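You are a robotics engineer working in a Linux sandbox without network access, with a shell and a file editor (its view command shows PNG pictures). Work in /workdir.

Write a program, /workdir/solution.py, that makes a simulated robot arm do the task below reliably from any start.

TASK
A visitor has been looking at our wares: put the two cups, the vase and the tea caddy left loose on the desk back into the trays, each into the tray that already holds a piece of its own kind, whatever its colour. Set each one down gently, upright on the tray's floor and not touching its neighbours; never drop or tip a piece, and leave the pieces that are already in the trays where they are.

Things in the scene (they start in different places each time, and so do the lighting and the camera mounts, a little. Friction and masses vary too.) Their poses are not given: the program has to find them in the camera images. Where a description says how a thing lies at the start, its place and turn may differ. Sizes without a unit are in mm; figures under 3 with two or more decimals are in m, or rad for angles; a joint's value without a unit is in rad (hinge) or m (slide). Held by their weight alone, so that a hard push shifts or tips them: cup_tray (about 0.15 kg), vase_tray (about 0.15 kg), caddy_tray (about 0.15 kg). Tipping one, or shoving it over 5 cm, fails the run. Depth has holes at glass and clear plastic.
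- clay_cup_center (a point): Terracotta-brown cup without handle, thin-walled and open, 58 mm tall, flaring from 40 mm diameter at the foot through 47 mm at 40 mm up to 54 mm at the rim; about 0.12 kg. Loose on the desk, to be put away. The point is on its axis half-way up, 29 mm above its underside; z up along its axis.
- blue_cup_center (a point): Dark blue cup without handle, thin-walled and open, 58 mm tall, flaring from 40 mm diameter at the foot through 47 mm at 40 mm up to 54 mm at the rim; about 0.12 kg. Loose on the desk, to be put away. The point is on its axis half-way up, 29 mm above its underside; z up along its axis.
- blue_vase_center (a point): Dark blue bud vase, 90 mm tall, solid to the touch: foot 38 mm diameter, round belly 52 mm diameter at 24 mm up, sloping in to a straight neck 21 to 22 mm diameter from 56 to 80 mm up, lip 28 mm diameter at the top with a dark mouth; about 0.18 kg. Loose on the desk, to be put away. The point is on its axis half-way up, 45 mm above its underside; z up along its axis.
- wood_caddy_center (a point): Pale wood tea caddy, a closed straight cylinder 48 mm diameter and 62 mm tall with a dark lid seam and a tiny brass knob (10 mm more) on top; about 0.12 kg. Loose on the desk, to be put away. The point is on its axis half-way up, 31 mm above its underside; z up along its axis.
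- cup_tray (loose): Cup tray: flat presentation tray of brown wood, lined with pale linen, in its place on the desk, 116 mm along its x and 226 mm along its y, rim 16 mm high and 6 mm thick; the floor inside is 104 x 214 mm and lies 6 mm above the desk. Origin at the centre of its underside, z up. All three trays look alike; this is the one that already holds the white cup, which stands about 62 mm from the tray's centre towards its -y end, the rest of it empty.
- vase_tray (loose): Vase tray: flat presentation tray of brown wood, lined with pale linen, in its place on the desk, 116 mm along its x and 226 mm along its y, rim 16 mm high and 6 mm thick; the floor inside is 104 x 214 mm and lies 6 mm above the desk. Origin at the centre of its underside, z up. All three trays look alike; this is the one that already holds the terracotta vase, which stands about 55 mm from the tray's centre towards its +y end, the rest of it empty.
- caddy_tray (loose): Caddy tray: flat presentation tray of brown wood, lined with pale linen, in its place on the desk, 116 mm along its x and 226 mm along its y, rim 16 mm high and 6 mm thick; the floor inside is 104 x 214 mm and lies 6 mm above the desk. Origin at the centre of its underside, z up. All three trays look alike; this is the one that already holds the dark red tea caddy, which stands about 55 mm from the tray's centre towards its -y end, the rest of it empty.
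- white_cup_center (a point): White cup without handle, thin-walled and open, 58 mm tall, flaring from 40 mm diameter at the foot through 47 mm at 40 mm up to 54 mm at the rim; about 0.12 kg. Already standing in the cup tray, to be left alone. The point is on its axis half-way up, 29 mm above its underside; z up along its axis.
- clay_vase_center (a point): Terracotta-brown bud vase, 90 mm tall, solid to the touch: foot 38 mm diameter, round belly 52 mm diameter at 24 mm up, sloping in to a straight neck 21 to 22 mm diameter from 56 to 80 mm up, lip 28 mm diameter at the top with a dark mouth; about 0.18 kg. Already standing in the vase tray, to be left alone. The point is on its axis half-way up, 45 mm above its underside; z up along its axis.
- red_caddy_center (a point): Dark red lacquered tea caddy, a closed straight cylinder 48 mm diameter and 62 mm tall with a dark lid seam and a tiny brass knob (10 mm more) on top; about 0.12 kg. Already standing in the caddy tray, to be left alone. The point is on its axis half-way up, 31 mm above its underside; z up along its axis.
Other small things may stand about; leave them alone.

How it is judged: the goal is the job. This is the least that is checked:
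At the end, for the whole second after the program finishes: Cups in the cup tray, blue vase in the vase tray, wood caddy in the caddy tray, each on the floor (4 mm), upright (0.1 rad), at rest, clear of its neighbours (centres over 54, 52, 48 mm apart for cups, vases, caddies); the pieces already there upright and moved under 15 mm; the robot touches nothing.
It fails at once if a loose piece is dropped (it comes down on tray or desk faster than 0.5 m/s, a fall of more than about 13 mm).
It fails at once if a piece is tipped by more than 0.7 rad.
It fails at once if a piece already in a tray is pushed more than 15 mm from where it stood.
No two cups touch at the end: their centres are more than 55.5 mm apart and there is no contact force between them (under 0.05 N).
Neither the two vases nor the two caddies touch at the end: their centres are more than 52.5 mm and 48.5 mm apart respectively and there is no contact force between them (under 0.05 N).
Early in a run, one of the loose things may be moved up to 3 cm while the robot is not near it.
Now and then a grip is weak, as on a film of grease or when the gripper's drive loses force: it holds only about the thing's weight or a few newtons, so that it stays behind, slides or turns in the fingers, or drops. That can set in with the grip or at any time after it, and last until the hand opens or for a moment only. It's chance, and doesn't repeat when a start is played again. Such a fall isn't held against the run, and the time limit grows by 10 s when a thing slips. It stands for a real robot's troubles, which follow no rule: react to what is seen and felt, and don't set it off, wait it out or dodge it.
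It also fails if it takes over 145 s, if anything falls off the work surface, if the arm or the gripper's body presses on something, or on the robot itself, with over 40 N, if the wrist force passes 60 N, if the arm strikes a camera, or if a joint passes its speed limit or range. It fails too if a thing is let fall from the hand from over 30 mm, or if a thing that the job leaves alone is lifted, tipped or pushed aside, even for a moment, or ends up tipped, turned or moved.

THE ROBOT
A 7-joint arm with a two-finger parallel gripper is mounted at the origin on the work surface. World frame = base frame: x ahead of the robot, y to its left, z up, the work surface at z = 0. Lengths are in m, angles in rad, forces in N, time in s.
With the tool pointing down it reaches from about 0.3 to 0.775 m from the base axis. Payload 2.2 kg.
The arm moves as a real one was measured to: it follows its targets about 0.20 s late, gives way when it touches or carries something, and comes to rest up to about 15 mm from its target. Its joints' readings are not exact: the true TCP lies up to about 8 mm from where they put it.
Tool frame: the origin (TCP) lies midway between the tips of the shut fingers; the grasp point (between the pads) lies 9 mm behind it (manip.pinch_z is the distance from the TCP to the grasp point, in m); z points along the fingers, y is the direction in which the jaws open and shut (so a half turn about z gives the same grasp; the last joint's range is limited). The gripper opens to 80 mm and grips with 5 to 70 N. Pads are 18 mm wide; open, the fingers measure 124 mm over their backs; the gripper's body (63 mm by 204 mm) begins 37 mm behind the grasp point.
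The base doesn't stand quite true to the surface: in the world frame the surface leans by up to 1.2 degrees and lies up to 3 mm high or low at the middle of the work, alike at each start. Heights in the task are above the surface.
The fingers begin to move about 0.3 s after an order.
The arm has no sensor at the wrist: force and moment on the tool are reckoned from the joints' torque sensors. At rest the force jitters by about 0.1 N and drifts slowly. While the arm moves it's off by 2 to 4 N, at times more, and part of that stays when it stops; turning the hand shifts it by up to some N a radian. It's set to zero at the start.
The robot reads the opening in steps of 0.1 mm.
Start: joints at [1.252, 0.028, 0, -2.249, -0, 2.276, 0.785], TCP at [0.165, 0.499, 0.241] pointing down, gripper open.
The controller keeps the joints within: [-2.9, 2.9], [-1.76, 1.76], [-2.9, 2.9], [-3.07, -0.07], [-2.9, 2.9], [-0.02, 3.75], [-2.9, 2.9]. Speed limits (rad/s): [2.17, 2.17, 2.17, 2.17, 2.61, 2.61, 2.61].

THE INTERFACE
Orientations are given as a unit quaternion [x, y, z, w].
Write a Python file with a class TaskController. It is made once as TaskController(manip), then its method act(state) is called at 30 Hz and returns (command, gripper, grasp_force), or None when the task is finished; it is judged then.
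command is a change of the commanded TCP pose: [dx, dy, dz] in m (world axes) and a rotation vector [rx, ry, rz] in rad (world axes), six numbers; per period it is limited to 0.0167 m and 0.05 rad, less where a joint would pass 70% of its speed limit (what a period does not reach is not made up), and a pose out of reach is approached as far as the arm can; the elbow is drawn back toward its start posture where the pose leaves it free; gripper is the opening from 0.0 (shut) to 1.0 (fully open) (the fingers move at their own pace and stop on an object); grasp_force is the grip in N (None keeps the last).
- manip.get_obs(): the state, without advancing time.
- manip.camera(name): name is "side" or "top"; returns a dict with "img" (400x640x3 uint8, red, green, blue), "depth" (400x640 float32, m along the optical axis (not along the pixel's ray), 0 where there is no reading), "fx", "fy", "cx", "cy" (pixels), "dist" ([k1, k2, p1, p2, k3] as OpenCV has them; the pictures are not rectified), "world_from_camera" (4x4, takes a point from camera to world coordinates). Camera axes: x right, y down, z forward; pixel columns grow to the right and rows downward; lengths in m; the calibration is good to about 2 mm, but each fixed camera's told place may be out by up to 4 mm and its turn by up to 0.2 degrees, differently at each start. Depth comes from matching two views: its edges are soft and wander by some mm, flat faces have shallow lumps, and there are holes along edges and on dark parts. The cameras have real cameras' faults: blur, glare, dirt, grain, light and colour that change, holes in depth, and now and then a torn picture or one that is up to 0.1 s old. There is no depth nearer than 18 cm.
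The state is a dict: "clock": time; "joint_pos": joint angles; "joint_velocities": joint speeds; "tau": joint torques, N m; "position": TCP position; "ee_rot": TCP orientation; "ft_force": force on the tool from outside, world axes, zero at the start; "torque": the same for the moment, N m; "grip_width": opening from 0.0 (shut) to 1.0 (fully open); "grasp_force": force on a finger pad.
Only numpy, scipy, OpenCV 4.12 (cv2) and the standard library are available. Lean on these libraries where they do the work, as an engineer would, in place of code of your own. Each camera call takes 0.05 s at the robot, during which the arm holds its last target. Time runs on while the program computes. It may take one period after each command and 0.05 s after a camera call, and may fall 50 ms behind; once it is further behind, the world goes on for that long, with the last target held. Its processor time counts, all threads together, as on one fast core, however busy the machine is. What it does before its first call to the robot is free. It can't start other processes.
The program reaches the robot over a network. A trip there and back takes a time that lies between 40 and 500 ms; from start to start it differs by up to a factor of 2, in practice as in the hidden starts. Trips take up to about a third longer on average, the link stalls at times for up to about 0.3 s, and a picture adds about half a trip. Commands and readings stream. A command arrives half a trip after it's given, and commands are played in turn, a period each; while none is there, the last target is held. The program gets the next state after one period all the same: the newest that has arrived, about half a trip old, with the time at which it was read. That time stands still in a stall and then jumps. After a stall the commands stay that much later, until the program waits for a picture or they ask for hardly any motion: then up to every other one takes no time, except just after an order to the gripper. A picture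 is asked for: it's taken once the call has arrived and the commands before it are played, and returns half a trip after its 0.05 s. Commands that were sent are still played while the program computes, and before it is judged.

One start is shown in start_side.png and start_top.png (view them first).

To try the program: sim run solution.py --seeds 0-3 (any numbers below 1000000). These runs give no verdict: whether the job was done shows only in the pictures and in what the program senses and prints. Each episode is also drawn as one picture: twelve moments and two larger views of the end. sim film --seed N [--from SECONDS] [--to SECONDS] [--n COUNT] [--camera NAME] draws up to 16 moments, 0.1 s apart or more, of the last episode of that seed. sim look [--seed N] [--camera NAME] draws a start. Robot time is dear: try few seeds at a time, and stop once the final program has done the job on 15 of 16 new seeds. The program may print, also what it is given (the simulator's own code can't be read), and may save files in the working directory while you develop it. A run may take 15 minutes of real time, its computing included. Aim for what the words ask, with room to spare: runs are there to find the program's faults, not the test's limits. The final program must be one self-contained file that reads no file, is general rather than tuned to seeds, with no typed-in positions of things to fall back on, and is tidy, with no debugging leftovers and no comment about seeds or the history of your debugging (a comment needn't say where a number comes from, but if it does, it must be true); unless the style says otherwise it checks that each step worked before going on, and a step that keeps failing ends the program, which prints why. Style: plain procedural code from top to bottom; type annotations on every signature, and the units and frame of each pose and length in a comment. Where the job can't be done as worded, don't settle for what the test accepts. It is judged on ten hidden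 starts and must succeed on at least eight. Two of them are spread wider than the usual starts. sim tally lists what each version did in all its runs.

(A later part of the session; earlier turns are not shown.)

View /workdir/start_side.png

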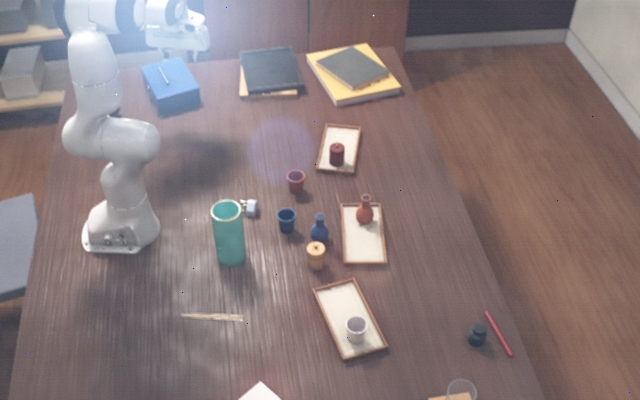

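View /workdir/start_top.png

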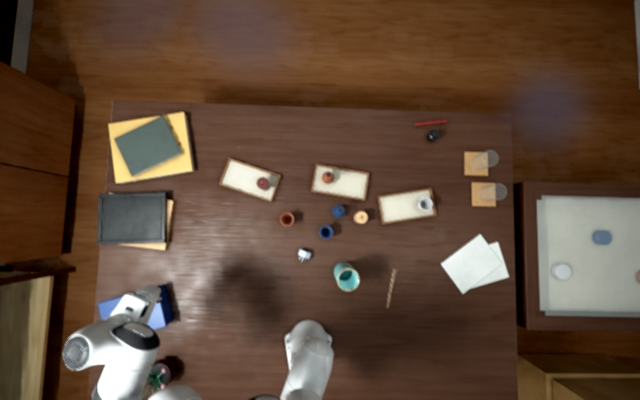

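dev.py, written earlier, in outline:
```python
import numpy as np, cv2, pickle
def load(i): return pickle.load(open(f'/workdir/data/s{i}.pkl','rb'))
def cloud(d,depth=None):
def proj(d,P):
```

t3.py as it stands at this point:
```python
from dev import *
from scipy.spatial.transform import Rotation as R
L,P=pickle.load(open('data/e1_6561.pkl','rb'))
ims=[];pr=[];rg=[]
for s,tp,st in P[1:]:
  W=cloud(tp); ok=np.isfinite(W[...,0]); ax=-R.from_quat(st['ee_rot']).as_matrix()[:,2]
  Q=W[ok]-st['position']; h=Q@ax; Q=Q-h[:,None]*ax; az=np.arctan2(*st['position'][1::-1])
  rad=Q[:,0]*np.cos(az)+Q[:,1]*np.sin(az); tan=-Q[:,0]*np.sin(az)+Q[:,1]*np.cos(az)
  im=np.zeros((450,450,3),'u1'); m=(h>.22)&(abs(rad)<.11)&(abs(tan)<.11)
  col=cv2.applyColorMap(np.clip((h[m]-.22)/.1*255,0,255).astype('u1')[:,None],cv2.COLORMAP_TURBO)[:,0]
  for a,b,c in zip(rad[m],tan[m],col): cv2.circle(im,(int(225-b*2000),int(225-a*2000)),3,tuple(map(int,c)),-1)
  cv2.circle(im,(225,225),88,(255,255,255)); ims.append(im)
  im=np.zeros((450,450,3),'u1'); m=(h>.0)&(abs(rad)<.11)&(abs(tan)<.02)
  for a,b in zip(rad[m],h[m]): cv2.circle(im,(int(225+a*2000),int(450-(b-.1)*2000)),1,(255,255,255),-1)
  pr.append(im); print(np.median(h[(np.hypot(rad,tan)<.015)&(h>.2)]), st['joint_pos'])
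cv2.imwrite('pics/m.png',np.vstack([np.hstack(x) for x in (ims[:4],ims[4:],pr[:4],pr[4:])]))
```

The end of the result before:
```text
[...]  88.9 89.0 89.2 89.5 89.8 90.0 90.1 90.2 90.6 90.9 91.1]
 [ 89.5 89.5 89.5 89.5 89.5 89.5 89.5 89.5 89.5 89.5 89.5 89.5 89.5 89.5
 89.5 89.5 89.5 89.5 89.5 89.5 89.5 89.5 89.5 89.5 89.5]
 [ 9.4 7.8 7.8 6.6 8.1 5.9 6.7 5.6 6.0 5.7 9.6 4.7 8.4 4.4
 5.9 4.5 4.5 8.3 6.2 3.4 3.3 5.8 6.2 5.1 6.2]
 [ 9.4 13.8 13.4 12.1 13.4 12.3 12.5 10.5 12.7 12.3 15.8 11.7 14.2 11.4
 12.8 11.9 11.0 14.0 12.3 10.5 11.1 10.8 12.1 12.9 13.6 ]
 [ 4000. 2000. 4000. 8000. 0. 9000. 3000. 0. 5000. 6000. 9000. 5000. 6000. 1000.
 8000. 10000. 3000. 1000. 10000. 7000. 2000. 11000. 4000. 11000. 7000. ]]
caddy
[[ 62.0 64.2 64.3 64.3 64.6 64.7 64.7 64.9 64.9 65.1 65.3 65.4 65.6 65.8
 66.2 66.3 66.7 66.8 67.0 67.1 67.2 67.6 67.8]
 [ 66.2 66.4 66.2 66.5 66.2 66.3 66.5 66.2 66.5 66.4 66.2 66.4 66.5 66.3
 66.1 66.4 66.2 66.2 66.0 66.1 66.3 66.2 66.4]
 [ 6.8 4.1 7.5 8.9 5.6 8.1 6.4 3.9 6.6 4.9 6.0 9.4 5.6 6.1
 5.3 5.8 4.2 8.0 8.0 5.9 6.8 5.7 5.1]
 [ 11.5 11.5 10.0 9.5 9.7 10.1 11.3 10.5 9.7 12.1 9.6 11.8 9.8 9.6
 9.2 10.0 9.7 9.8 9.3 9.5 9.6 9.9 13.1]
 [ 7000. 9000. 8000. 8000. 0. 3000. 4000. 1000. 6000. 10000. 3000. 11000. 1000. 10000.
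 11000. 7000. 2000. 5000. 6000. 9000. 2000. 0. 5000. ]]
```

```bash
cd /workdir; cat > solution.py <<'E'
"""Put the loose cups, vase and tea caddy into the trays that hold their own kind.

Round after round: look at the desk from above, pick one piece, carry it low, set it down by
touch, draw back and look again, until a look shows every piece standing in its tray.

Lengths are in m, angles in rad, forces in N and times in s. There are three frames:
  world  the base frame, in which the arm reports its TCP and the cameras their places;
  desk   x and y as the top camera sees them, z the height above the desk's surface;
  tray   origin at a tray's centre, x across it and y along it.
A pose is [x, y, z, yaw] of the TCP in the desk frame with the tool pointing down; at yaw 0 the
jaws move along y. Joint readings and camera disagree by some mm, so the round cap on the wrist
is measured in the top camera's depth to tie the two together.
"""
from collections import deque
from collections.abc import Callable, Generator
from dataclasses import dataclass, field
from typing import Any

import cv2
import numpy as np
from scipy import ndimage, optimize
from scipy.spatial.transform import Rotation

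Command = tuple[np.ndarray, float, float]
Steps = Generator[Command, None, Any]


@dataclass(frozen=True)
class Shape:
    """A kind of piece. Heights are above its underside, all lengths in m."""
    heights: tuple[float, ...]       # outline: heights ...
    radii: tuple[float, ...]         # ... and the radius at each
    peak: tuple[float, float]        # range of its highest point in the blurred depth
    foot: float                      # radius up to the height of a tray's rim
    grip_z: float                    # TCP height when gripping it
    grip_width: tuple[float, float]  # range of the jaws' opening in a sound grip
    loose: int                       # how many are to be put away


SHAPES = {
    "caddy": Shape((0, .062, .0621, .072), (.024, .024, .004, .004), (.056, .076), .024, .040, (.044, .051), 1),
    "vase": Shape((0, .010, .024, .038, .050, .056, .080, .086, .090),
                  (.019, .0235, .026, .022, .014, .011, .0105, .014, .014), (.076, .102), .024, .060, (.018, .030), 1),
    "cup": Shape((0, .040, .058), (.020, .0235, .027), (.030, .056), .021, .034, (.044, .057), 2),
}
TRAY_OUTER = np.array([.058, .113])  # half sizes, m, tray frame
TRAY_INNER = np.array([.052, .107])
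TRAY_FLOOR, TRAY_RIM = .006, .016    # m above the desk

JAW_SPAN = .080                      # m, fully open
FINGER_HALF_WIDTH = .011             # m, along the tool's x
FINGER_THICKNESS = .022              # m, along the tool's y
BODY_HALF = (.032, .102)             # m, the gripper's body along the tool's x and y
BODY_ABOVE = .046                    # m from the TCP up to the body
CAP_ABOVE, CAP_RADIUS = .291, .040   # m, the wrist's cap: height over the TCP, and radius
REACH = (.30, .765)                  # m from the base axis
YAW_RANGE = (-1.7, 3.0)              # rad, yaw less the TCP's bearing, within the last joint's range
GRIP_FORCE = 25.0                    # N

PERIOD = 1 / 30                      # s
HOVER_Z = .125                       # m, TCP height that clears every piece
PARK = (.30, .16, .25)               # m, desk frame (y on either side): out of the camera's way
CARRY_CLEARANCE = .024               # m under a carried piece, enough for one that slides in the grip
SIDE_CLEARANCE = .014                # m beside the hand and a carried piece
TOUCH_FORCE = 4.5                    # N, above the force reading's error in slow motion
MAX_FAILURES = 5                     # failed attempts before giving up

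CELL = .002                          # m, cell of the maps of the desk
ORIGIN = np.array([.10, -.70])       # m, desk frame, map cell (0, 0)
GRID = ORIGIN + CELL * np.moveaxis(np.indices((400, 700)), 0, -1)
MIDDLE = np.array([.5, 0.])          # m, world frame, about the middle of the work


class Failure(Exception):
    """The job can't go on; the message says why."""


@dataclass
class Camera:
    name: str
    eye: np.ndarray    # m, world frame
    rays: np.ndarray   # per pixel, the world-frame step for 1 m of depth
    slope: np.ndarray = field(default_factory=lambda: np.zeros(2))  # the desk's dz/dx, dz/dy
    scale: float = 1.0                                              # correction of its depth
    pixels: np.ndarray | None = None  # per map cell, the pixel (u, v) that shows that spot of desk


@dataclass
class Piece:
    kind: str
    xy: np.ndarray     # m, desk frame, its axis
    base: float = 0.0  # m, height of its underside above the desk


@dataclass
class Tray:
    xy: np.ndarray     # m, desk frame, its centre
    yaw: float         # rad, from the desk's x to the tray's x
    resident: Piece    # the piece that stood in it at the start


@dataclass
class Scene:
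    trays: dict[str, Tray]  # by the kind they hold
    pieces: list[Piece]     # the pieces to put away, wherever they are now
    clutter: np.ndarray     # map of the heights of all else, m above the desk


@dataclass
class Robot:
    manip: Any
    state: dict[str, Any]
    top: Camera
    side: Camera
    sent_position: np.ndarray  # m, world frame, the commanded TCP
    sent_rotation: Rotation
    goal: np.ndarray = field(default_factory=lambda: np.zeros(4))    # pose, desk frame
    recent: deque = field(default_factory=lambda: deque(maxlen=16))  # the goals the arm may be following
    trim: np.ndarray = field(default_factory=lambda: np.zeros(4))    # added to the goal against sag and friction
    offset: np.ndarray = field(default_factory=lambda: np.zeros(3))  # m, TCP as seen less TCP as reported
    sightings: list = field(default_factory=list)                    # (xy, offset) at each sight of the wrist
    opening: float = 1.0


# ---------------------------------------------------------------- seeing

def turn(yaw: float) -> np.ndarray:
    """2x2 rotation by yaw (rad); `xy @ turn(yaw)` gives xy in the turned axes."""
    return np.array([[np.cos(yaw), -np.sin(yaw)], [np.sin(yaw), np.cos(yaw)]])


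def cell_of(xy: np.ndarray) -> np.ndarray:
    """Map indices of points xy (m, desk frame)."""
    return np.clip(np.round((xy - ORIGIN) / CELL).astype(int), 0, np.array(GRID.shape[:2]) - 1)


def read_depth(manip: Any, name: str, count: int) -> np.ndarray:
    """Median depth (m) over `count` pictures, NaN where none has a reading."""
    stack = np.array([manip.camera(name)["depth"] for _ in range(count)])
    stack = np.sort(np.where(stack > 0, stack, np.nan), axis=0)
    valid = np.isfinite(stack).sum(axis=0, keepdims=True)
    low, high = (np.take_along_axis(stack, k, 0)[0] for k in (np.maximum(valid - 1, 0) // 2, valid // 2))
    return (low + high) / 2


def set_up_camera(manip: Any, name: str) -> Camera:
    """Find the desk's plane in a camera's depth, and which pixel shows each cell of the map."""
    shot = manip.camera(name)
    matrix = np.array([[shot["fx"], 0, shot["cx"]], [0, shot["fy"], shot["cy"]], [0, 0, 1]])
    distortion, pose, depth = np.array(shot["dist"], float), np.array(shot["world_from_camera"]), shot["depth"]
    pixels = np.moveaxis(np.indices(depth.shape, float)[::-1], 0, -1).reshape(-1, 1, 2)
    plain = cv2.undistortPoints(pixels, matrix, distortion).reshape(*depth.shape, 2)
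    camera = Camera(name, pose[:3, 3], np.dstack([plain, np.ones(depth.shape)]) @ pose[:3, :3].T)

    points = (camera.eye + camera.rays * depth[..., None])[depth > 0]
    points = points[(np.abs(points - [*MIDDLE, 0]) < [.33, .55, .04]).all(axis=1)]
    if len(points) < 2000:
        raise Failure(f"the {name} camera doesn't see the desk")
    design = np.c_[points[:, :2] - MIDDLE, np.ones(len(points))]
    on_desk = np.ones(len(points), bool)
    for tolerance in (.012, .007, .005, .005):
        plane = np.linalg.lstsq(design[on_desk], points[on_desk, 2], rcond=None)[0]
        on_desk = np.abs(design @ plane - points[:, 2]) < tolerance
    # The desk's height at the middle of the work is known better than the depth's scale.
    camera.slope, camera.scale = plane[:2], camera.eye[2] / (camera.eye[2] - plane[2])

    spots = (np.dstack([GRID, (GRID - MIDDLE) @ camera.slope]) - camera.eye) @ pose[:3, :3]
    pixels = cv2.projectPoints(spots.reshape(-1, 1, 3), np.zeros(3), np.zeros(3), matrix, distortion)[0]
    camera.pixels = pixels.reshape(GRID.shape).astype(np.float32)
    return camera


def desk_points(camera: Camera, depth: np.ndarray) -> np.ndarray:
    """Per pixel, the point seen (m, desk frame)."""
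    points = camera.eye + camera.rays * (camera.scale * depth[..., None])
    points[..., 2] -= (points[..., :2] - MIDDLE) @ camera.slope
    return points


def height_view(camera: Camera, points: np.ndarray) -> np.ndarray:
    """Per map cell, the height (m above the desk) of what the camera sees in front of that cell."""
    heights = points[..., 2].astype(np.float32)
    nearest = ndimage.distance_transform_edt(np.isnan(heights), return_distances=False, return_indices=True)
    return cv2.remap(heights[tuple(nearest)], camera.pixels, None, cv2.INTER_LINEAR)


def behind(camera: Camera, xy: np.ndarray, z: float) -> np.ndarray:
    """The spot of desk that a point (xy, z) hides from the camera (m, desk frame)."""
    return camera.eye[:2] + (xy - camera.eye[:2]) * camera.eye[2] / (camera.eye[2] - z)


def draw_piece(camera: Camera, piece: Piece, corner: np.ndarray, size: int) -> np.ndarray:
    """The height view (m) expected of a piece, in a square of `size` cells from map cell `corner`."""
    shape, fine, bits = SHAPES[piece.kind], CELL / 2, 4
    picture = np.full((2 * size, 2 * size), piece.base, np.float32)
    for height in np.linspace(0, shape.heights[-1], 37):
        z = piece.base + height
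        centre = (behind(camera, piece.xy, z) - ORIGIN - corner * CELL) / fine + .5
        radius = np.interp(height, shape.heights, shape.radii) * camera.eye[2] / (camera.eye[2] - z) / fine
        hollow = piece.kind == "cup" and height > .005
        cv2.circle(picture, np.round(centre[::-1] * 2 ** bits).astype(int).tolist(),
                   int((radius - 1 if hollow else radius + .5) * 2 ** bits), z, 4 if hollow else -1, shift=bits)
    return cv2.GaussianBlur(cv2.resize(picture, (size, size), interpolation=cv2.INTER_AREA), (0, 0), 2.7)


def fit_piece(camera: Camera, view: np.ndarray, guess: Piece, reach: float) -> tuple[Piece, float]:
    """Match a piece to a height view within `reach` (m) of the guess; also gives the rms misfit (m)."""
    size, slack = 72, int(reach / CELL) + 1
    corner = cell_of(behind(camera, guess.xy, .045)) - size // 2
    template = draw_piece(camera, guess, corner, size)
    mask = cv2.dilate((template > guess.base + .008).astype(np.float32), np.ones((5, 5)))
    window = cv2.getRectSubPix(view, (size + 2 * slack,) * 2, (corner[::-1] + (size - 1) / 2).tolist())
    cost = cv2.matchTemplate(window, template, cv2.TM_SQDIFF, mask=mask) / mask.sum()
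    i, j = np.array(np.unravel_index(cost[1:-1, 1:-1].argmin(), (2 * slack - 1,) * 2)) + 1
    within = [np.clip((a - c) / (2 * max(a - 2 * b + c, 1e-12)), -1, 1)
              for a, b, c in (cost[i - 1:i + 2, j], cost[i, j - 1:j + 2])]
    shift = (np.array([i, j]) - slack + within) * CELL * (1 - .045 / camera.eye[2])
    return Piece(guess.kind, guess.xy + shift, guess.base), float(np.sqrt(max(cost[i, j], 0)))


def find_pieces(camera: Camera, view: np.ndarray) -> list[tuple[Piece, float]]:
    """Everything within reach that looks like an upright piece, best first, with its misfit (m)."""
    smooth = cv2.GaussianBlur(view, (0, 0), 1.0)
    raised = ndimage.binary_fill_holes(smooth > .022)
    thickness = ndimage.distance_transform_edt(raised) * CELL
    cores = (thickness == ndimage.maximum_filter(thickness, 19)) & (thickness > .012) & (thickness < .042)
    found = []
    for i, j in np.argwhere(cores):
        xy = camera.eye[:2] + (GRID[i, j] - camera.eye[:2]) * (1 - .035 / camera.eye[2])
        if not REACH[0] - .02 < np.linalg.norm(xy) < REACH[1] + .08:
            continue
        near = np.s_[max(i - 30, 0):i + 31, max(j - 30, 0):j + 31]
        distance = np.linalg.norm(GRID[near] - GRID[i, j], axis=-1)
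        base = TRAY_FLOOR if np.median(view[near][(distance > .038) & (distance < .048)]) > .004 else 0.0
        peak = smooth[near][distance < .034].max() - base
        for kind, shape in SHAPES.items():
            if shape.peak[0] <= peak < shape.peak[1]:
                found.append(fit_piece(camera, view, Piece(kind, xy, base), .016))
    distinct = []
    for piece, misfit in sorted(found, key=lambda item: item[1]):
        if misfit < .0135 and all(np.linalg.norm(piece.xy - other.xy) > .035 for other, _ in distinct):
            distinct.append((piece, misfit))
    return distinct


def fit_tray(camera: Camera, view: np.ndarray, xy: np.ndarray, yaw: float) -> tuple[np.ndarray, float, float]:
    """Refine a tray's centre (m, desk frame) and yaw (rad); also gives its floor's height as seen (m)."""
    i, j = cell_of(xy)
    near = np.s_[max(i - 80, 0):i + 81:2, max(j - 80, 0):j + 81:2]
    covered = ndimage.binary_dilation(view[near] > .022, iterations=3)
    spots = camera.eye[:2] + (GRID[near] - camera.eye[:2]) * (1 - .010 / camera.eye[2])
    use = ~covered & (np.abs((spots - xy) @ turn(yaw)) < TRAY_OUTER + .026).all(axis=-1)
    spots, heights = spots[use], view[near][use]
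    if len(spots) < 500:
        return xy, yaw, 0.0

    def misfit(p: np.ndarray) -> np.ndarray:
        outside = (np.abs((spots - p[:2]) @ turn(p[2])) - TRAY_OUTER).max(axis=1)
        floor = .5 - .5 * np.tanh(outside / .005)
        rim = np.exp(-.5 * ((outside + .003) / .005) ** 2)
        return p[3] + p[4] * floor + .005 * rim - heights

    p = optimize.least_squares(misfit, [*xy, yaw, 0, TRAY_FLOOR], loss="soft_l1", f_scale=.003,
                               x_scale=[.01, .01, .1, .005, .005], max_nfev=25).x
    return p[:2], float(p[2]), float(p[4])


def find_tray_round(camera: Camera, view: np.ndarray, piece: Piece) -> tuple[Tray, float]:
    """The likeliest tray with this piece towards one end, and its contrast in height (m)."""
    i, j = cell_of(piece.xy)
    near = np.s_[max(i - 108, 0):i + 109:3, max(j - 108, 0):j + 109:3]
    use = ~ndimage.binary_dilation(view[near] > .022, iterations=2)
    spots, heights = GRID[near][use] - piece.xy, np.clip(view[near][use], -.004, .010)
    best = (-np.inf, piece.xy, 0.0)
    for yaw in np.arange(0, 2 * np.pi, np.pi / 24):
        turned = spots @ turn(yaw)
        for across in (-.016, 0, .016):
            outside = np.maximum(*(np.abs(turned - [across, .058]) - TRAY_OUTER).T)
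            inner, outer = heights[outside < 0], heights[(outside > .004) & (outside < .020)]
            if len(inner) > 200 and len(outer) > 50 and inner.mean() - outer.mean() > best[0]:
                best = (inner.mean() - outer.mean(), piece.xy + turn(yaw) @ [across, .058], yaw)
    return Tray(best[1], best[2], piece), best[0]


def in_tray(tray: Tray, xy: np.ndarray) -> np.ndarray:
    """Points xy (m, desk frame) in the tray's frame (m)."""
    return (xy - tray.xy) @ turn(tray.yaw)


def ground_at(trays: dict[str, Tray], xy: np.ndarray) -> float:
    """Height (m above the desk) at which a piece stands at xy (m, desk frame)."""
    return TRAY_FLOOR if any((np.abs(in_tray(t, xy)) < TRAY_OUTER).all() for t in trays.values()) else 0.0


def clutter_map(points: np.ndarray, pieces: list[Piece]) -> np.ndarray:
    """Map of the heights (m) of what stands on the desk, without the given pieces and the arm."""
    heights = np.nan_to_num(points[..., 2]).astype(np.float32)
    labels, _ = ndimage.label(heights > .20)
    arm = np.isin(labels, labels[heights > .40])
    keep = (cv2.medianBlur(heights, 3) > .014) & (heights > .014) & ~ndimage.binary_dilation(arm, iterations=6)
    seen = points[keep]
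    for piece in pieces:
        seen = seen[np.linalg.norm(seen[:, :2] - piece.xy, axis=1) > .043]
    result = np.zeros(GRID.shape[:2], np.float32)
    np.maximum.at(result, tuple(cell_of(seen[:, :2]).T), seen[:, 2] + .006)
    return cv2.dilate(result, np.ones((3, 3)))


def survey(robot: Robot) -> Scene:
    """First look: the three trays, the piece each holds, the loose pieces and the clutter."""
    for _ in range(3):
        points = desk_points(robot.top, read_depth(robot.manip, "top", 5))
        view = height_view(robot.top, points)
        found = [piece for piece, _ in find_pieces(robot.top, view)]
        trays, loose = {}, []
        for kind, shape in SHAPES.items():
            same = [piece for piece in found if piece.kind == kind]
            if len(same) <= shape.loose:
                continue
            tray, contrast = max((find_tray_round(robot.top, view, p) for p in same), key=lambda item: item[1])
            for _ in range(2):
                tray.xy, tray.yaw, floor = fit_tray(robot.top, view, tray.xy, tray.yaw)
            if contrast > .003 and floor > .003:
                trays[kind] = tray
                loose += [piece for piece in same if piece is not tray.resident][:shape.loose]
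        if len(trays) == len(SHAPES):
            everything = loose + [tray.resident for tray in trays.values()]
            for piece in everything:
                piece.base = ground_at(trays, piece.xy)
            return Scene(trays, loose, clutter_map(points, everything))
    raise Failure(f"didn't find tray and pieces for: {', '.join(k for k in SHAPES if k not in trays)}")


def look_again(robot: Robot, first: Scene) -> Scene:
    """The scene as it is now. Pieces that aren't seen upright are missing from it."""
    points = desk_points(robot.top, read_depth(robot.manip, "top", 4))
    view = height_view(robot.top, points)
    trays = {}
    for kind, tray in first.trays.items():
        xy, yaw, floor = fit_tray(robot.top, view, tray.xy, tray.yaw)
        moved = floor > .003 and (np.linalg.norm(xy - tray.xy) > .005 or abs(yaw - tray.yaw) > .05)
        trays[kind] = Tray(xy, yaw, tray.resident) if moved else tray
    residents = [tray.resident for tray in trays.values()]
    found = [Piece(piece.kind, piece.xy, ground_at(trays, piece.xy)) for piece, _ in find_pieces(robot.top, view)
             if all(np.linalg.norm(piece.xy - other.xy) > .035 for other in residents)
             and first.clutter[tuple(cell_of(piece.xy))] < .035]
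    pieces = [p for kind, shape in SHAPES.items() for p in [q for q in found if q.kind == kind][:shape.loose]]
    return Scene(trays, pieces, np.maximum(first.clutter, clutter_map(points, pieces + residents)))


def side_view(robot: Robot) -> np.ndarray:
    """The side camera's height view (m)."""
    return height_view(robot.side, desk_points(robot.side, read_depth(robot.manip, "side", 2)))


def cap_offset(camera: Camera, depth: np.ndarray, state: dict[str, Any]) -> np.ndarray | None:
    """Where the wrist's cap is seen less where the joints put it (m, desk frame); None if unclear."""
    expected = state["position"] - CAP_ABOVE * Rotation.from_quat(state["ee_rot"]).as_matrix()[:, 2]
    expected[2] -= (expected[:2] - MIDDLE) @ camera.slope
    points = desk_points(camera, depth).reshape(-1, 3) - expected
    points = points[(np.abs(points) < [.065, .065, .05]).all(axis=1)]
    middle = points[np.linalg.norm(points[:, :2], axis=1) < .022]
    if len(middle) < 40:
        return None
    rise = np.median(middle[:, 2])
    # The cap's edge is free on the side away from the base; the forearm joins it on the other.
    bearing = np.arctan2(expected[1], expected[0])
    cap = points[points[:, 2] > rise - .022, :2] @ turn(bearing)
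    angles = np.radians(np.arange(-100, 101, 10))
    normals = np.c_[np.cos(angles), np.sin(angles)]
    cap = cap[cap[:, 0] > -.025]
    extent = np.sort(cap @ normals.T, axis=0)[-3:].mean(axis=0)
    fit = optimize.least_squares(lambda c: normals @ c + CAP_RADIUS - extent, np.zeros(2), loss="soft_l1", f_scale=.002)
    offset = np.append(turn(bearing) @ fit.x, rise)
    return offset if np.abs(fit.fun).mean() < .004 and np.abs(offset).max() < .022 else None


def sight_wrist(robot: Robot) -> None:
    """With the arm at rest, update the offset between joint readings and top camera."""
    for _ in range(3):
        offset = cap_offset(robot.top, read_depth(robot.manip, "top", 2), robot.manip.get_obs())
        if offset is not None:
            robot.sightings.append((robot.goal[:2].copy(), offset))
            break
    if not robot.sightings:
        raise Failure("the top camera can't make out the wrist")
    places, offsets = (np.array(column) for column in zip(*robot.sightings))
    weights = 1 / (.15 ** 2 + ((places - robot.goal[:2]) ** 2).sum(axis=1))
    robot.offset = np.average(offsets, axis=0, weights=weights)


# ---------------------------------------------------------------- planning

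def others(scene: Scene, piece: Piece | None) -> list[Piece]:
    """All pieces, those that stood in the trays included, except the given one."""
    return [p for p in scene.pieces + [tray.resident for tray in scene.trays.values()] if p is not piece]


def obstacles(scene: Scene, piece: Piece | None) -> np.ndarray:
    """Points (m, desk frame) on top of all that stands on the desk, except the given piece."""
    cells = scene.clutter[::3, ::3] > .020
    parts = [np.c_[GRID[::3, ::3][cells], scene.clutter[::3, ::3][cells]]]
    angles = np.linspace(0, 2 * np.pi, 24, endpoint=False)
    ring = np.c_[np.cos(angles), np.sin(angles)]
    for other in others(scene, piece):
        shape = SHAPES[other.kind]
        for height, radius in zip(shape.heights[1:], shape.radii[1:]):
            parts.append(np.c_[other.xy + radius * ring, np.full(len(ring), other.base + height)])
    return np.vstack(parts)


def box_distance(xy: np.ndarray, half_x: float, half_y: float) -> np.ndarray:
    """Distance (m) of points xy from a rectangle round their origin; negative inside it."""
    beyond = np.abs(xy) - [half_x, half_y]
    return np.linalg.norm(np.maximum(beyond, 0), axis=-1) + np.minimum(beyond.max(axis=-1), 0)


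def hand_clearance(points: np.ndarray, pose: np.ndarray) -> float:
    """Sideways room (m) between obstacle points and the open hand coming down to a pose."""
    local, above = (points[:, :2] - pose[:2]) @ turn(pose[3]), points[:, 2] - pose[2]
    fingers = box_distance(local[above > -.010], FINGER_HALF_WIDTH, JAW_SPAN / 2 + FINGER_THICKNESS)
    body = box_distance(local[above > BODY_ABOVE - .012], *BODY_HALF)
    wrist = box_distance(local[above > BODY_ABOVE + .040], BODY_HALF[0] + .025, BODY_HALF[1] + .010)
    return min(part.min(initial=1.0) for part in (fingers, body, wrist))


def choose_yaw(points: np.ndarray, position: np.ndarray, wish: float) -> tuple[float, float]:
    """A yaw (rad) with room for the hand at a TCP position (m, desk frame), near `wish`; and that room (m)."""
    points = points[np.linalg.norm(points[:, :2] - position[:2], axis=1) < .18]
    yaws = np.arctan2(position[1], position[0]) + np.arange(*YAW_RANGE, .08)
    room = np.array([hand_clearance(points, np.append(position, yaw)) for yaw in yaws])
    best = np.argmax(np.minimum(room, .028) - .002 * np.abs(yaws - wish))
    return float(yaws[best]), float(room[best])


def room_in_tray(scene: Scene, kind: str, xy: np.ndarray, neighbours: list[Piece]) -> tuple[np.ndarray, np.ndarray]:
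    """For a piece at xy (m, desk frame): the gaps (m) to its tray's rim and to its nearest neighbour."""
    shape = SHAPES[kind]
    wall = (TRAY_INNER - shape.foot - np.abs(in_tray(scene.trays[kind], xy))).min(axis=-1)
    gaps = [np.linalg.norm(xy - p.xy, axis=-1) - max(shape.radii) - max(SHAPES[p.kind].radii) for p in neighbours]
    return wall, np.min(gaps, axis=0)


def is_put_away(scene: Scene, piece: Piece) -> bool:
    """Whether a piece stands within its own tray's rim, clear of its neighbours."""
    wall, gap = room_in_tray(scene, piece.kind, piece.xy, others(scene, piece))
    return bool(wall > .001 and gap > .006)


def choose_slot(scene: Scene, piece: Piece) -> np.ndarray:
    """The spot (m, desk frame) in the piece's tray with the most room, leaving as much for the next."""
    tray = scene.trays[piece.kind]
    local = np.mgrid[-.024:.0241:.004, -.08:.0801:.004].reshape(2, -1).T
    spots = tray.xy + local @ turn(tray.yaw).T
    spots = spots[np.linalg.norm(spots, axis=1) < REACH[1]]
    if not len(spots):
        raise Failure(f"the {piece.kind} tray is out of reach")
    wall, gap = room_in_tray(scene, piece.kind, spots, others(scene, piece))
    room = np.minimum(wall, gap - .002) + .02 * np.minimum(gap, .06) - .005 * np.linalg.norm(spots, axis=1)
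    if any(p.kind == piece.kind and p is not piece and p.base == 0 for p in scene.pieces):
        between = np.linalg.norm(spots[:, None] - spots, axis=-1) - 2 * max(SHAPES[piece.kind].radii) - .004
        pair = np.unravel_index(np.minimum(np.minimum.outer(room, room), between).argmax(), between.shape)
        best = min(pair, key=lambda k: gap[k])
    else:
        best = room.argmax()
    if min(wall[best], gap[best]) < .005:
        raise Failure(f"no room left in the {piece.kind} tray")
    return spots[best]


def safe_height(points: np.ndarray, path: np.ndarray, held: Shape | None) -> float:
    """Lowest TCP height (m above the desk) at which hand and held piece clear all along a path of poses."""
    height = held.grip_z + TRAY_RIM + CARRY_CLEARANCE if held else HOVER_Z
    points = points[((points[:, :2] > path[:, :2].min(axis=0) - .15) & (points[:, :2] < path[:, :2].max(axis=0) + .15)).all(axis=1)]
    half_span = (held.grip_width[1] if held else JAW_SPAN) / 2 + FINGER_THICKNESS
    margin = SIDE_CLEARANCE if held else 2 * SIDE_CLEARANCE
    for pose in path:
        local = (points[:, :2] - pose[:2]) @ turn(pose[3])
        needs = [points[box_distance(local, FINGER_HALF_WIDTH, half_span) < margin, 2] + .022,
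                 points[box_distance(local, *BODY_HALF) < margin + .010, 2] + .022 - BODY_ABOVE]
        if held:
            under = np.linalg.norm(local, axis=1) < max(held.radii) + margin
            needs.append(points[under, 2] + CARRY_CLEARANCE + held.grip_z)
        height = max(height, *(need.max(initial=0) for need in needs))
    return height


def curve(start: np.ndarray, end: np.ndarray, bend: np.ndarray) -> np.ndarray:
    """Poses from start to end along a parabola whose middle is shifted by `bend` (m, desk frame xy)."""
    share = np.linspace(0, 1, 8 + int(np.linalg.norm(end[:2] - start[:2]) / .02))[:, None]
    return start + share * (end - start) + 4 * share * (1 - share) * np.append(bend, [0, 0])


def plan_carry(points: np.ndarray, start: np.ndarray, end: np.ndarray, held: Shape) -> np.ndarray:
    """A level path of poses (desk frame) for a held piece: round what is in the way if that keeps it low."""
    along = end[:2] - start[:2]
    across = np.array([-along[1], along[0]]) / max(np.linalg.norm(along), 1e-6)
    best_cost, best = np.inf, None
    for bend in (0, .03, -.03, .06, -.06, .09, -.09, .13, -.13):
        path = curve(start, end, bend * across)
        radius = np.linalg.norm(path[:, :2], axis=1)
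        if bend and (radius.min() < REACH[0] + .03 or radius.max() > REACH[1]):
            continue
        path[:, 2] = safe_height(points, path, held)
        cost = path[0, 2] + .1 * abs(bend)
        if cost < best_cost:
            best_cost, best = cost, path
    return best


# ---------------------------------------------------------------- moving

def tcp_pose(robot: Robot) -> np.ndarray:
    """The pose (desk frame) that the arm last reported."""
    position = robot.state["position"] + robot.offset
    position[2] -= (robot.state["position"][:2] - MIDDLE) @ robot.top.slope
    x_axis = Rotation.from_quat(robot.state["ee_rot"]).as_matrix()[:, 0]
    middle = np.arctan2(position[1], position[0]) + np.mean(YAW_RANGE)
    return np.append(position, middle + (np.arctan2(x_axis[1], x_axis[0]) - middle + np.pi) % (2 * np.pi) - np.pi)


def jaw_width(robot: Robot) -> float:
    """The jaws' opening (m)."""
    return robot.state["grip_width"] * JAW_SPAN


def step(robot: Robot, goal: np.ndarray, trimming: bool = True) -> Command:
    """The command for one period towards a pose (desk frame).

    The arm lags, so only the part of its error that no recent goal explains is trimmed away.
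    """
    robot.goal = goal.copy()
    robot.recent.append(robot.goal)
    if trimming:
        pose = tcp_pose(robot)
        error = np.clip(pose, np.min(robot.recent, axis=0), np.max(robot.recent, axis=0)) - pose
        limit = np.array([.02, .02, .02, .3])
        robot.trim = np.clip(robot.trim + 1.6 * PERIOD * error, -limit, limit)
    target = goal + robot.trim
    position = target[:3] - robot.offset
    position[2] += (position[:2] - MIDDLE) @ robot.top.slope
    normal = Rotation.from_rotvec([robot.top.slope[1], -robot.top.slope[0], 0])
    rotation = normal * Rotation.from_euler("xz", [np.pi, target[3]])
    shift, twist = position - robot.sent_position, (rotation * robot.sent_rotation.inv()).as_rotvec()
    shift *= .016 / max(np.linalg.norm(shift), .016)
    twist *= .048 / max(np.linalg.norm(twist), .048)
    robot.sent_position = robot.sent_position + shift
    robot.sent_rotation = Rotation.from_rotvec(twist) * robot.sent_rotation
    return np.concatenate([shift, twist]), robot.opening, GRIP_FORCE


def follow(robot: Robot, path: np.ndarray, speed: float, stop: Callable[[], bool] | None = None) -> Steps:
    """Ease along a path of poses (desk frame) at up to `speed` (m/s); False if `stop` cut it short."""
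    moves = np.diff(path, axis=0)
    times = np.cumsum(np.maximum(np.linalg.norm(moves[:, :3], axis=1) / speed, np.abs(moves[:, 3]) / 1.2) + 1e-9)
    ramp = 9  # periods spent speeding up, and again slowing down
    count = int(np.ceil(times[-1] / PERIOD))
    progress = np.cumsum(np.convolve(np.full(count, times[-1] / count), np.full(ramp, 1 / ramp)))
    for moment in progress:
        if stop and stop():
            return False
        yield step(robot, np.array([np.interp(moment, np.append(0, times), axis) for axis in path.T]))
    return True


def move_z(robot: Robot, z: float, speed: float, stop: Callable[[], bool] | None = None) -> Steps:
    """Move straight up or down to height z (m above the desk); False if `stop` cut it short."""
    goal = robot.goal
    return (yield from follow(robot, np.array([goal, [goal[0], goal[1], z, goal[3]]]), speed, stop))


def pause(robot: Robot, seconds: float) -> Steps:
    """Hold the target as it is."""
    for _ in range(round(seconds / PERIOD)):
        yield step(robot, robot.goal, trimming=False)


def settle(robot: Robot, tolerance: float, stop: Callable[[], bool] | None = None) -> Steps:
    """Wait for the arm to rest within `tolerance` (m) of its goal; False if it doesn't or `stop` says so."""
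    seen = deque(maxlen=5)
    for _ in range(round(2.5 / PERIOD)):
        if stop and stop():
            return False
        seen.append(tcp_pose(robot))
        error = np.abs(seen[-1] - robot.goal)
        if len(seen) == 5 and np.ptp(seen, axis=0)[:3].max() < tolerance / 2 and error[:3].max() < tolerance and error[3] < .05:
            return True
        yield step(robot, robot.goal)
    return bool(error[:3].max() < tolerance + .003)


def travel(robot: Robot, points: np.ndarray, end: np.ndarray) -> Steps:
    """Take the empty hand to a pose (desk frame), above all obstacle points on the way."""
    start = robot.goal
    path = curve(start, end, np.zeros(2))
    radius = np.linalg.norm(path[:, :2], axis=1, keepdims=True)
    path[:, :2] *= np.maximum(1, (REACH[0] + .03) / radius)
    floor = np.array([safe_height(points, path[max(k - 1, 0):k + 2], None) for k in range(len(path))])
    # The hand climbs and sinks along ramps that stay above every such height.
    distance = np.linalg.norm(path[:, None, :2] - path[:, :2], axis=-1)
    path[:, 2] = np.maximum(path[:, 2], (floor - np.maximum(distance - .03, 0)).max(axis=1))
    path[[0, -1], 2] = np.maximum([start[2], end[2]], path[[0, -1], 2])
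    yield from follow(robot, np.vstack([start, path, end]), .35)


def feel(robot: Robot) -> Callable[[], bool]:
    """A test of whether the upward force on the tool has risen by TOUCH_FORCE from what it is now."""
    before = robot.state["ft_force"][2]
    return lambda: robot.state["ft_force"][2] - before > TOUCH_FORCE


def open_jaws(robot: Robot) -> Steps:
    """Open the jaws fully."""
    robot.opening = 1.0
    for _ in range(round(3 / PERIOD)):
        if jaw_width(robot) > JAW_SPAN - .004:
            return
        yield step(robot, robot.goal, trimming=False)
    raise Failure("the jaws don't open")


def close_jaws(robot: Robot) -> Steps:
    """Close the jaws until they have stopped."""
    robot.opening = 0.0
    widths = {}
    for _ in range(round(3 / PERIOD)):
        yield step(robot, robot.goal, trimming=False)
        widths[robot.state["clock"]] = jaw_width(robot)
        last = list(widths.values())[-6:]
        if len(last) == 6 and last[-1] < JAW_SPAN - .004 and np.ptp(last) < .0004:
            return


# ---------------------------------------------------------------- the job

def park(robot: Robot, scene: Scene, piece: Piece | None) -> Steps:
    """Lift the open hand and draw it back until the top camera sees the whole work."""
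    yield from move_z(robot, max(robot.goal[2], HOVER_Z), .15)
    robot.opening = 1.0
    yaw = 0.0 if robot.goal[3] < np.pi / 2 + .4 or robot.goal[1] < 0 else np.pi
    yield from travel(robot, obstacles(scene, piece), np.array([PARK[0], np.copysign(PARK[1], robot.goal[1]), PARK[2], yaw]))
    yield from pause(robot, .2)


def pick(robot: Robot, scene: Scene, piece: Piece, yaw: float) -> Steps:
    """Grip a piece with the hand at `yaw` (rad). Gives None, or what went wrong."""
    shape = SHAPES[piece.kind]
    points = obstacles(scene, piece)
    before = side_view(robot)
    hover = np.array([*piece.xy, HOVER_Z + .03, yaw])
    hover[2] = max(hover[2], safe_height(points, hover[None], None))
    yield from travel(robot, points, hover)
    yield from settle(robot, .006)
    sight_wrist(robot)
    after = side_view(robot)
    print("side", [np.round(1000 * np.append(p.xy - piece.xy, m), 1) for p, m in
                   (fit_piece(robot.side, v, piece, .04) for v in (before, after))], "offset", robot.sightings[-1][1].round(4))

    yield from move_z(robot, piece.base + shape.heights[-1] + .014, .15)
    if not (yield from settle(robot, .002)):
        return "the arm didn't come to rest above it"
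    touched = feel(robot)
    if not ((yield from move_z(robot, piece.base + shape.grip_z, .04, touched)) and (yield from settle(robot, .002, touched))):
        return "the fingers met something on the way down"
    yield from close_jaws(robot)
    print("grip", piece.kind, round(jaw_width(robot), 4), robot.state["clock"])
    if not shape.grip_width[0] < jaw_width(robot) < shape.grip_width[1]:
        yield from open_jaws(robot)
        return f"the jaws closed to {jaw_width(robot) * 1000:.0f} mm"
    return None


def set_down(robot: Robot, z: float) -> Steps:
    """Lower the held piece until it stands, with the TCP expected at height z (m). False if nothing was felt."""
    yield from move_z(robot, min(robot.goal[2], z + .034), .12)
    yield from settle(robot, .003)
    touched = feel(robot)
    goal = robot.goal.copy()
    while not touched():
        if goal[2] < z - .025:
            return False
        goal[2] -= PERIOD * (.03 if goal[2] > z + .002 else .015)
        yield step(robot, goal, trimming=tcp_pose(robot)[2] > z + .008)
    print("touch", (tcp_pose(robot) - np.append(goal[:2], [z, goal[3]])).round(4), robot.state["clock"])
    goal[2] = tcp_pose(robot)[2] - .001
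    yield step(robot, goal, trimming=False)
    return True


def put_away(robot: Robot, scene: Scene, piece: Piece) -> Steps:
    """Move a piece into its tray and let go. Gives None, or what went wrong."""
    shape = SHAPES[piece.kind]
    points = obstacles(scene, piece)
    slot = np.append(choose_slot(scene, piece), TRAY_FLOOR + shape.grip_z)
    pick_yaw, pick_room = choose_yaw(points, np.append(piece.xy, piece.base + shape.grip_z), robot.goal[3])
    slot_yaw, slot_room = choose_yaw(points, slot, pick_yaw)
    if min(pick_room, slot_room) < .003:
        return "there is no room for the fingers"
    path = plan_carry(points, np.array([*piece.xy, 0, pick_yaw]), np.append(slot, slot_yaw), shape)
    print(piece, "slot", slot.round(4), "yaws", round(pick_yaw, 2), round(slot_yaw, 2), "room", round(pick_room, 3), round(slot_room, 3), "z", path[0, 2].round(3))

    trouble = yield from pick(robot, scene, piece, pick_yaw)
    if trouble:
        return trouble

    def lost() -> bool:
        return jaw_width(robot) < shape.grip_width[0] - .004

    if not ((yield from move_z(robot, path[0, 2], .10, lost)) and (yield from follow(robot, path, .18, lost))):
        return "it slipped out of the fingers"
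    yield from settle(robot, .006, lost)
    sight_wrist(robot)
    print("offset", robot.sightings[-1][1].round(4))
    if lost():
        return "it slipped out of the fingers"
    felt = yield from set_down(robot, slot[2])
    yield from open_jaws(robot)
    return None if felt else "the tray's floor wasn't felt"


def next_piece(scene: Scene, waiting: list[Piece]) -> Piece:
    """The piece to move next: one with room round it, and of those the first in SHAPES' order."""
    def rank(piece: Piece) -> tuple[float, int]:
        position = np.append(piece.xy, piece.base + SHAPES[piece.kind].grip_z)
        return -min(choose_yaw(obstacles(scene, piece), position, 0.0)[1], .020), list(SHAPES).index(piece.kind)
    return min(waiting, key=rank)


def run(robot: Robot) -> Steps:
    """The whole job."""
    robot.goal = tcp_pose(robot)
    first = scene = survey(robot)
    total = sum(shape.loose for shape in SHAPES.values())
    failures = 0
    while True:
        waiting = [piece for piece in scene.pieces if not is_put_away(scene, piece)]
        print("scene", round(robot.state["clock"], 1), [(p.kind, p.xy.round(4).tolist(), p.base) for p in scene.pieces])
        piece = None
        if waiting:
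            piece = next_piece(scene, waiting)
            trouble = yield from put_away(robot, scene, piece)
        elif len(scene.pieces) == total:
            print("Done: every piece is seen standing in its tray.")
            return
        else:
            trouble = f"only {len(scene.pieces)} of the {total} pieces are seen upright"
        yield from park(robot, scene, piece)
        if trouble:
            print(f"{piece.kind if piece else 'look'}: {trouble}")
            failures += 1
            if failures >= MAX_FAILURES:
                raise Failure(f"{failures} attempts failed, the last because {trouble}")
        scene = look_again(robot, first)


class TaskController:
    def __init__(self, manip: Any) -> None:
        self.manip = manip
        self.robot: Robot | None = None
        self.steps: Steps | None = None

    def act(self, state: dict[str, Any]) -> Command | None:
        try:
            if self.robot is None:
                self.robot = Robot(self.manip, state, set_up_camera(self.manip, "top"), set_up_camera(self.manip, "side"),
                                   np.array(state["position"]), Rotation.from_quat(state["ee_rot"]))
                self.steps = run(self.robot)
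            self.robot.state = state
            return next(self.steps, None)
        except Failure as reason:
            print(f"Stopped: {reason}.")
            return None
E
cat > t5.py <<'E'
from dev import *; import solution as S, time
class M:
    def __init__(s,D): s.D=D; s.k={'top':0,'side':0}
    def camera(s,n): s.k[n]+=1; return [d for d in s.D if d['name']==n][s.k[n]%4]
ims=[]
for s in range(12):
    D=load(s); m=M(D); t=time.process_time()
    r=S.Robot(m,{},S.set_up_camera(m,'top'),S.set_up_camera(m,'side'),None,None); t1=time.process_time()
    sc=S.survey(r); t2=time.process_time(); sc2=S.look_again(r,sc); t3=time.process_time()
    view=S.height_view(r.top,S.desk_points(r.top,S.read_depth(m,'top',4)))
    print(s,np.round([t1-t,t2-t1,t3-t2],2),[(p.kind[:2],int(p.base*1e3),round(e*1e3,1),round(S.find_tray_round(r.top,view,p)[1]*1e3,1)) for p,e in S.find_pieces(r.top,view)],len(sc2.pieces))
    print('    ',[S.in_tray(t,t.resident.xy).round(3) for t in sc.trays.values()])
    im=cv2.remap(np.mean([d['img'] for d in D[1::2]],0).astype('u1'),r.top.pixels,None,cv2.INTER_CUBIC)[...,::-1].copy()
    im[sc.clutter>.02]=im[sc.clutter>.02]//2+np.array([100,0,100],'u1')
    px=lambda p:(((p-S.ORIGIN)/S.CELL)[...,::-1]*16).astype('i4')
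    for t in sc.trays.values(): cv2.polylines(im,[px(S.behind(r.top,t.xy+(S.TRAY_OUTER*[[1,1],[1,-1],[-1,-1],[-1,1]])@S.turn(t.yaw).T,.014))],True,(0,255,0),1,cv2.LINE_AA,4)
    t=time.process_time()
    while True:
        w=[p for p in sc.pieces if not S.is_put_away(sc,p)]
        if not w: break
        p=S.next_piece(sc,w); pts=S.obstacles(sc,p); sh=S.SHAPES[p.kind]; sl=np.append(S.choose_slot(sc,p),.006+sh.grip_z)
        y1,r1=S.choose_yaw(pts,np.append(p.xy,sh.grip_z),0); y2,r2=S.choose_yaw(pts,sl,y1)
        path=S.plan_carry(pts,np.array([*p.xy,0,y1]),np.append(sl,y2),sh)
        print('      ',p.kind,np.round([y1,y2,r1,r2,path[0,2]-sh.grip_z,*S.room_in_tray(sc,p.kind,sl[:2],S.others(sc,p))],3))
        cv2.polylines(im,[px(path[:,:2])],False,(0,255,255),1,cv2.LINE_AA,4); cv2.circle(im,px(sl[:2]).tolist(),13*16,(255,0,0),1,cv2.LINE_AA,4)
        for q,y in((p.xy,y1),(sl[:2],y2)): cv2.polylines(im,[px(q+np.array([[0,.062],[0,-.062]])@S.turn(y).T)],False,(0,0,255),1,cv2.LINE_AA,4)
        p.xy=sl[:2];p.base=.006
    print('    plan',time.process_time()-t)
    ims.append(im[:370,30:670][::-1,::-1])
cv2.imwrite('pics/m.png',np.vstack([np.hstack(ims[i:i+3]) for i in range(0,12,3)]))
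E
OMP_NUM_THREADS=1 python3 t5.py
```

View /workdir/pics/m.png

```text
Traceback (most recent call last):
  File "/workdir/t5.py", line 9, in <module>
    sc=S.survey(r); t2=time.process_time(); sc2=S.look_again(r,sc); t3=time.process_time()
  File "/workdir/solution.py", line 331, in survey
    raise Failure(f"didn't find tray and pieces for: {', '.join(k for k in SHAPES if k not in trays)}")
solution.Failure: didn't find tray and pieces for: cup
```

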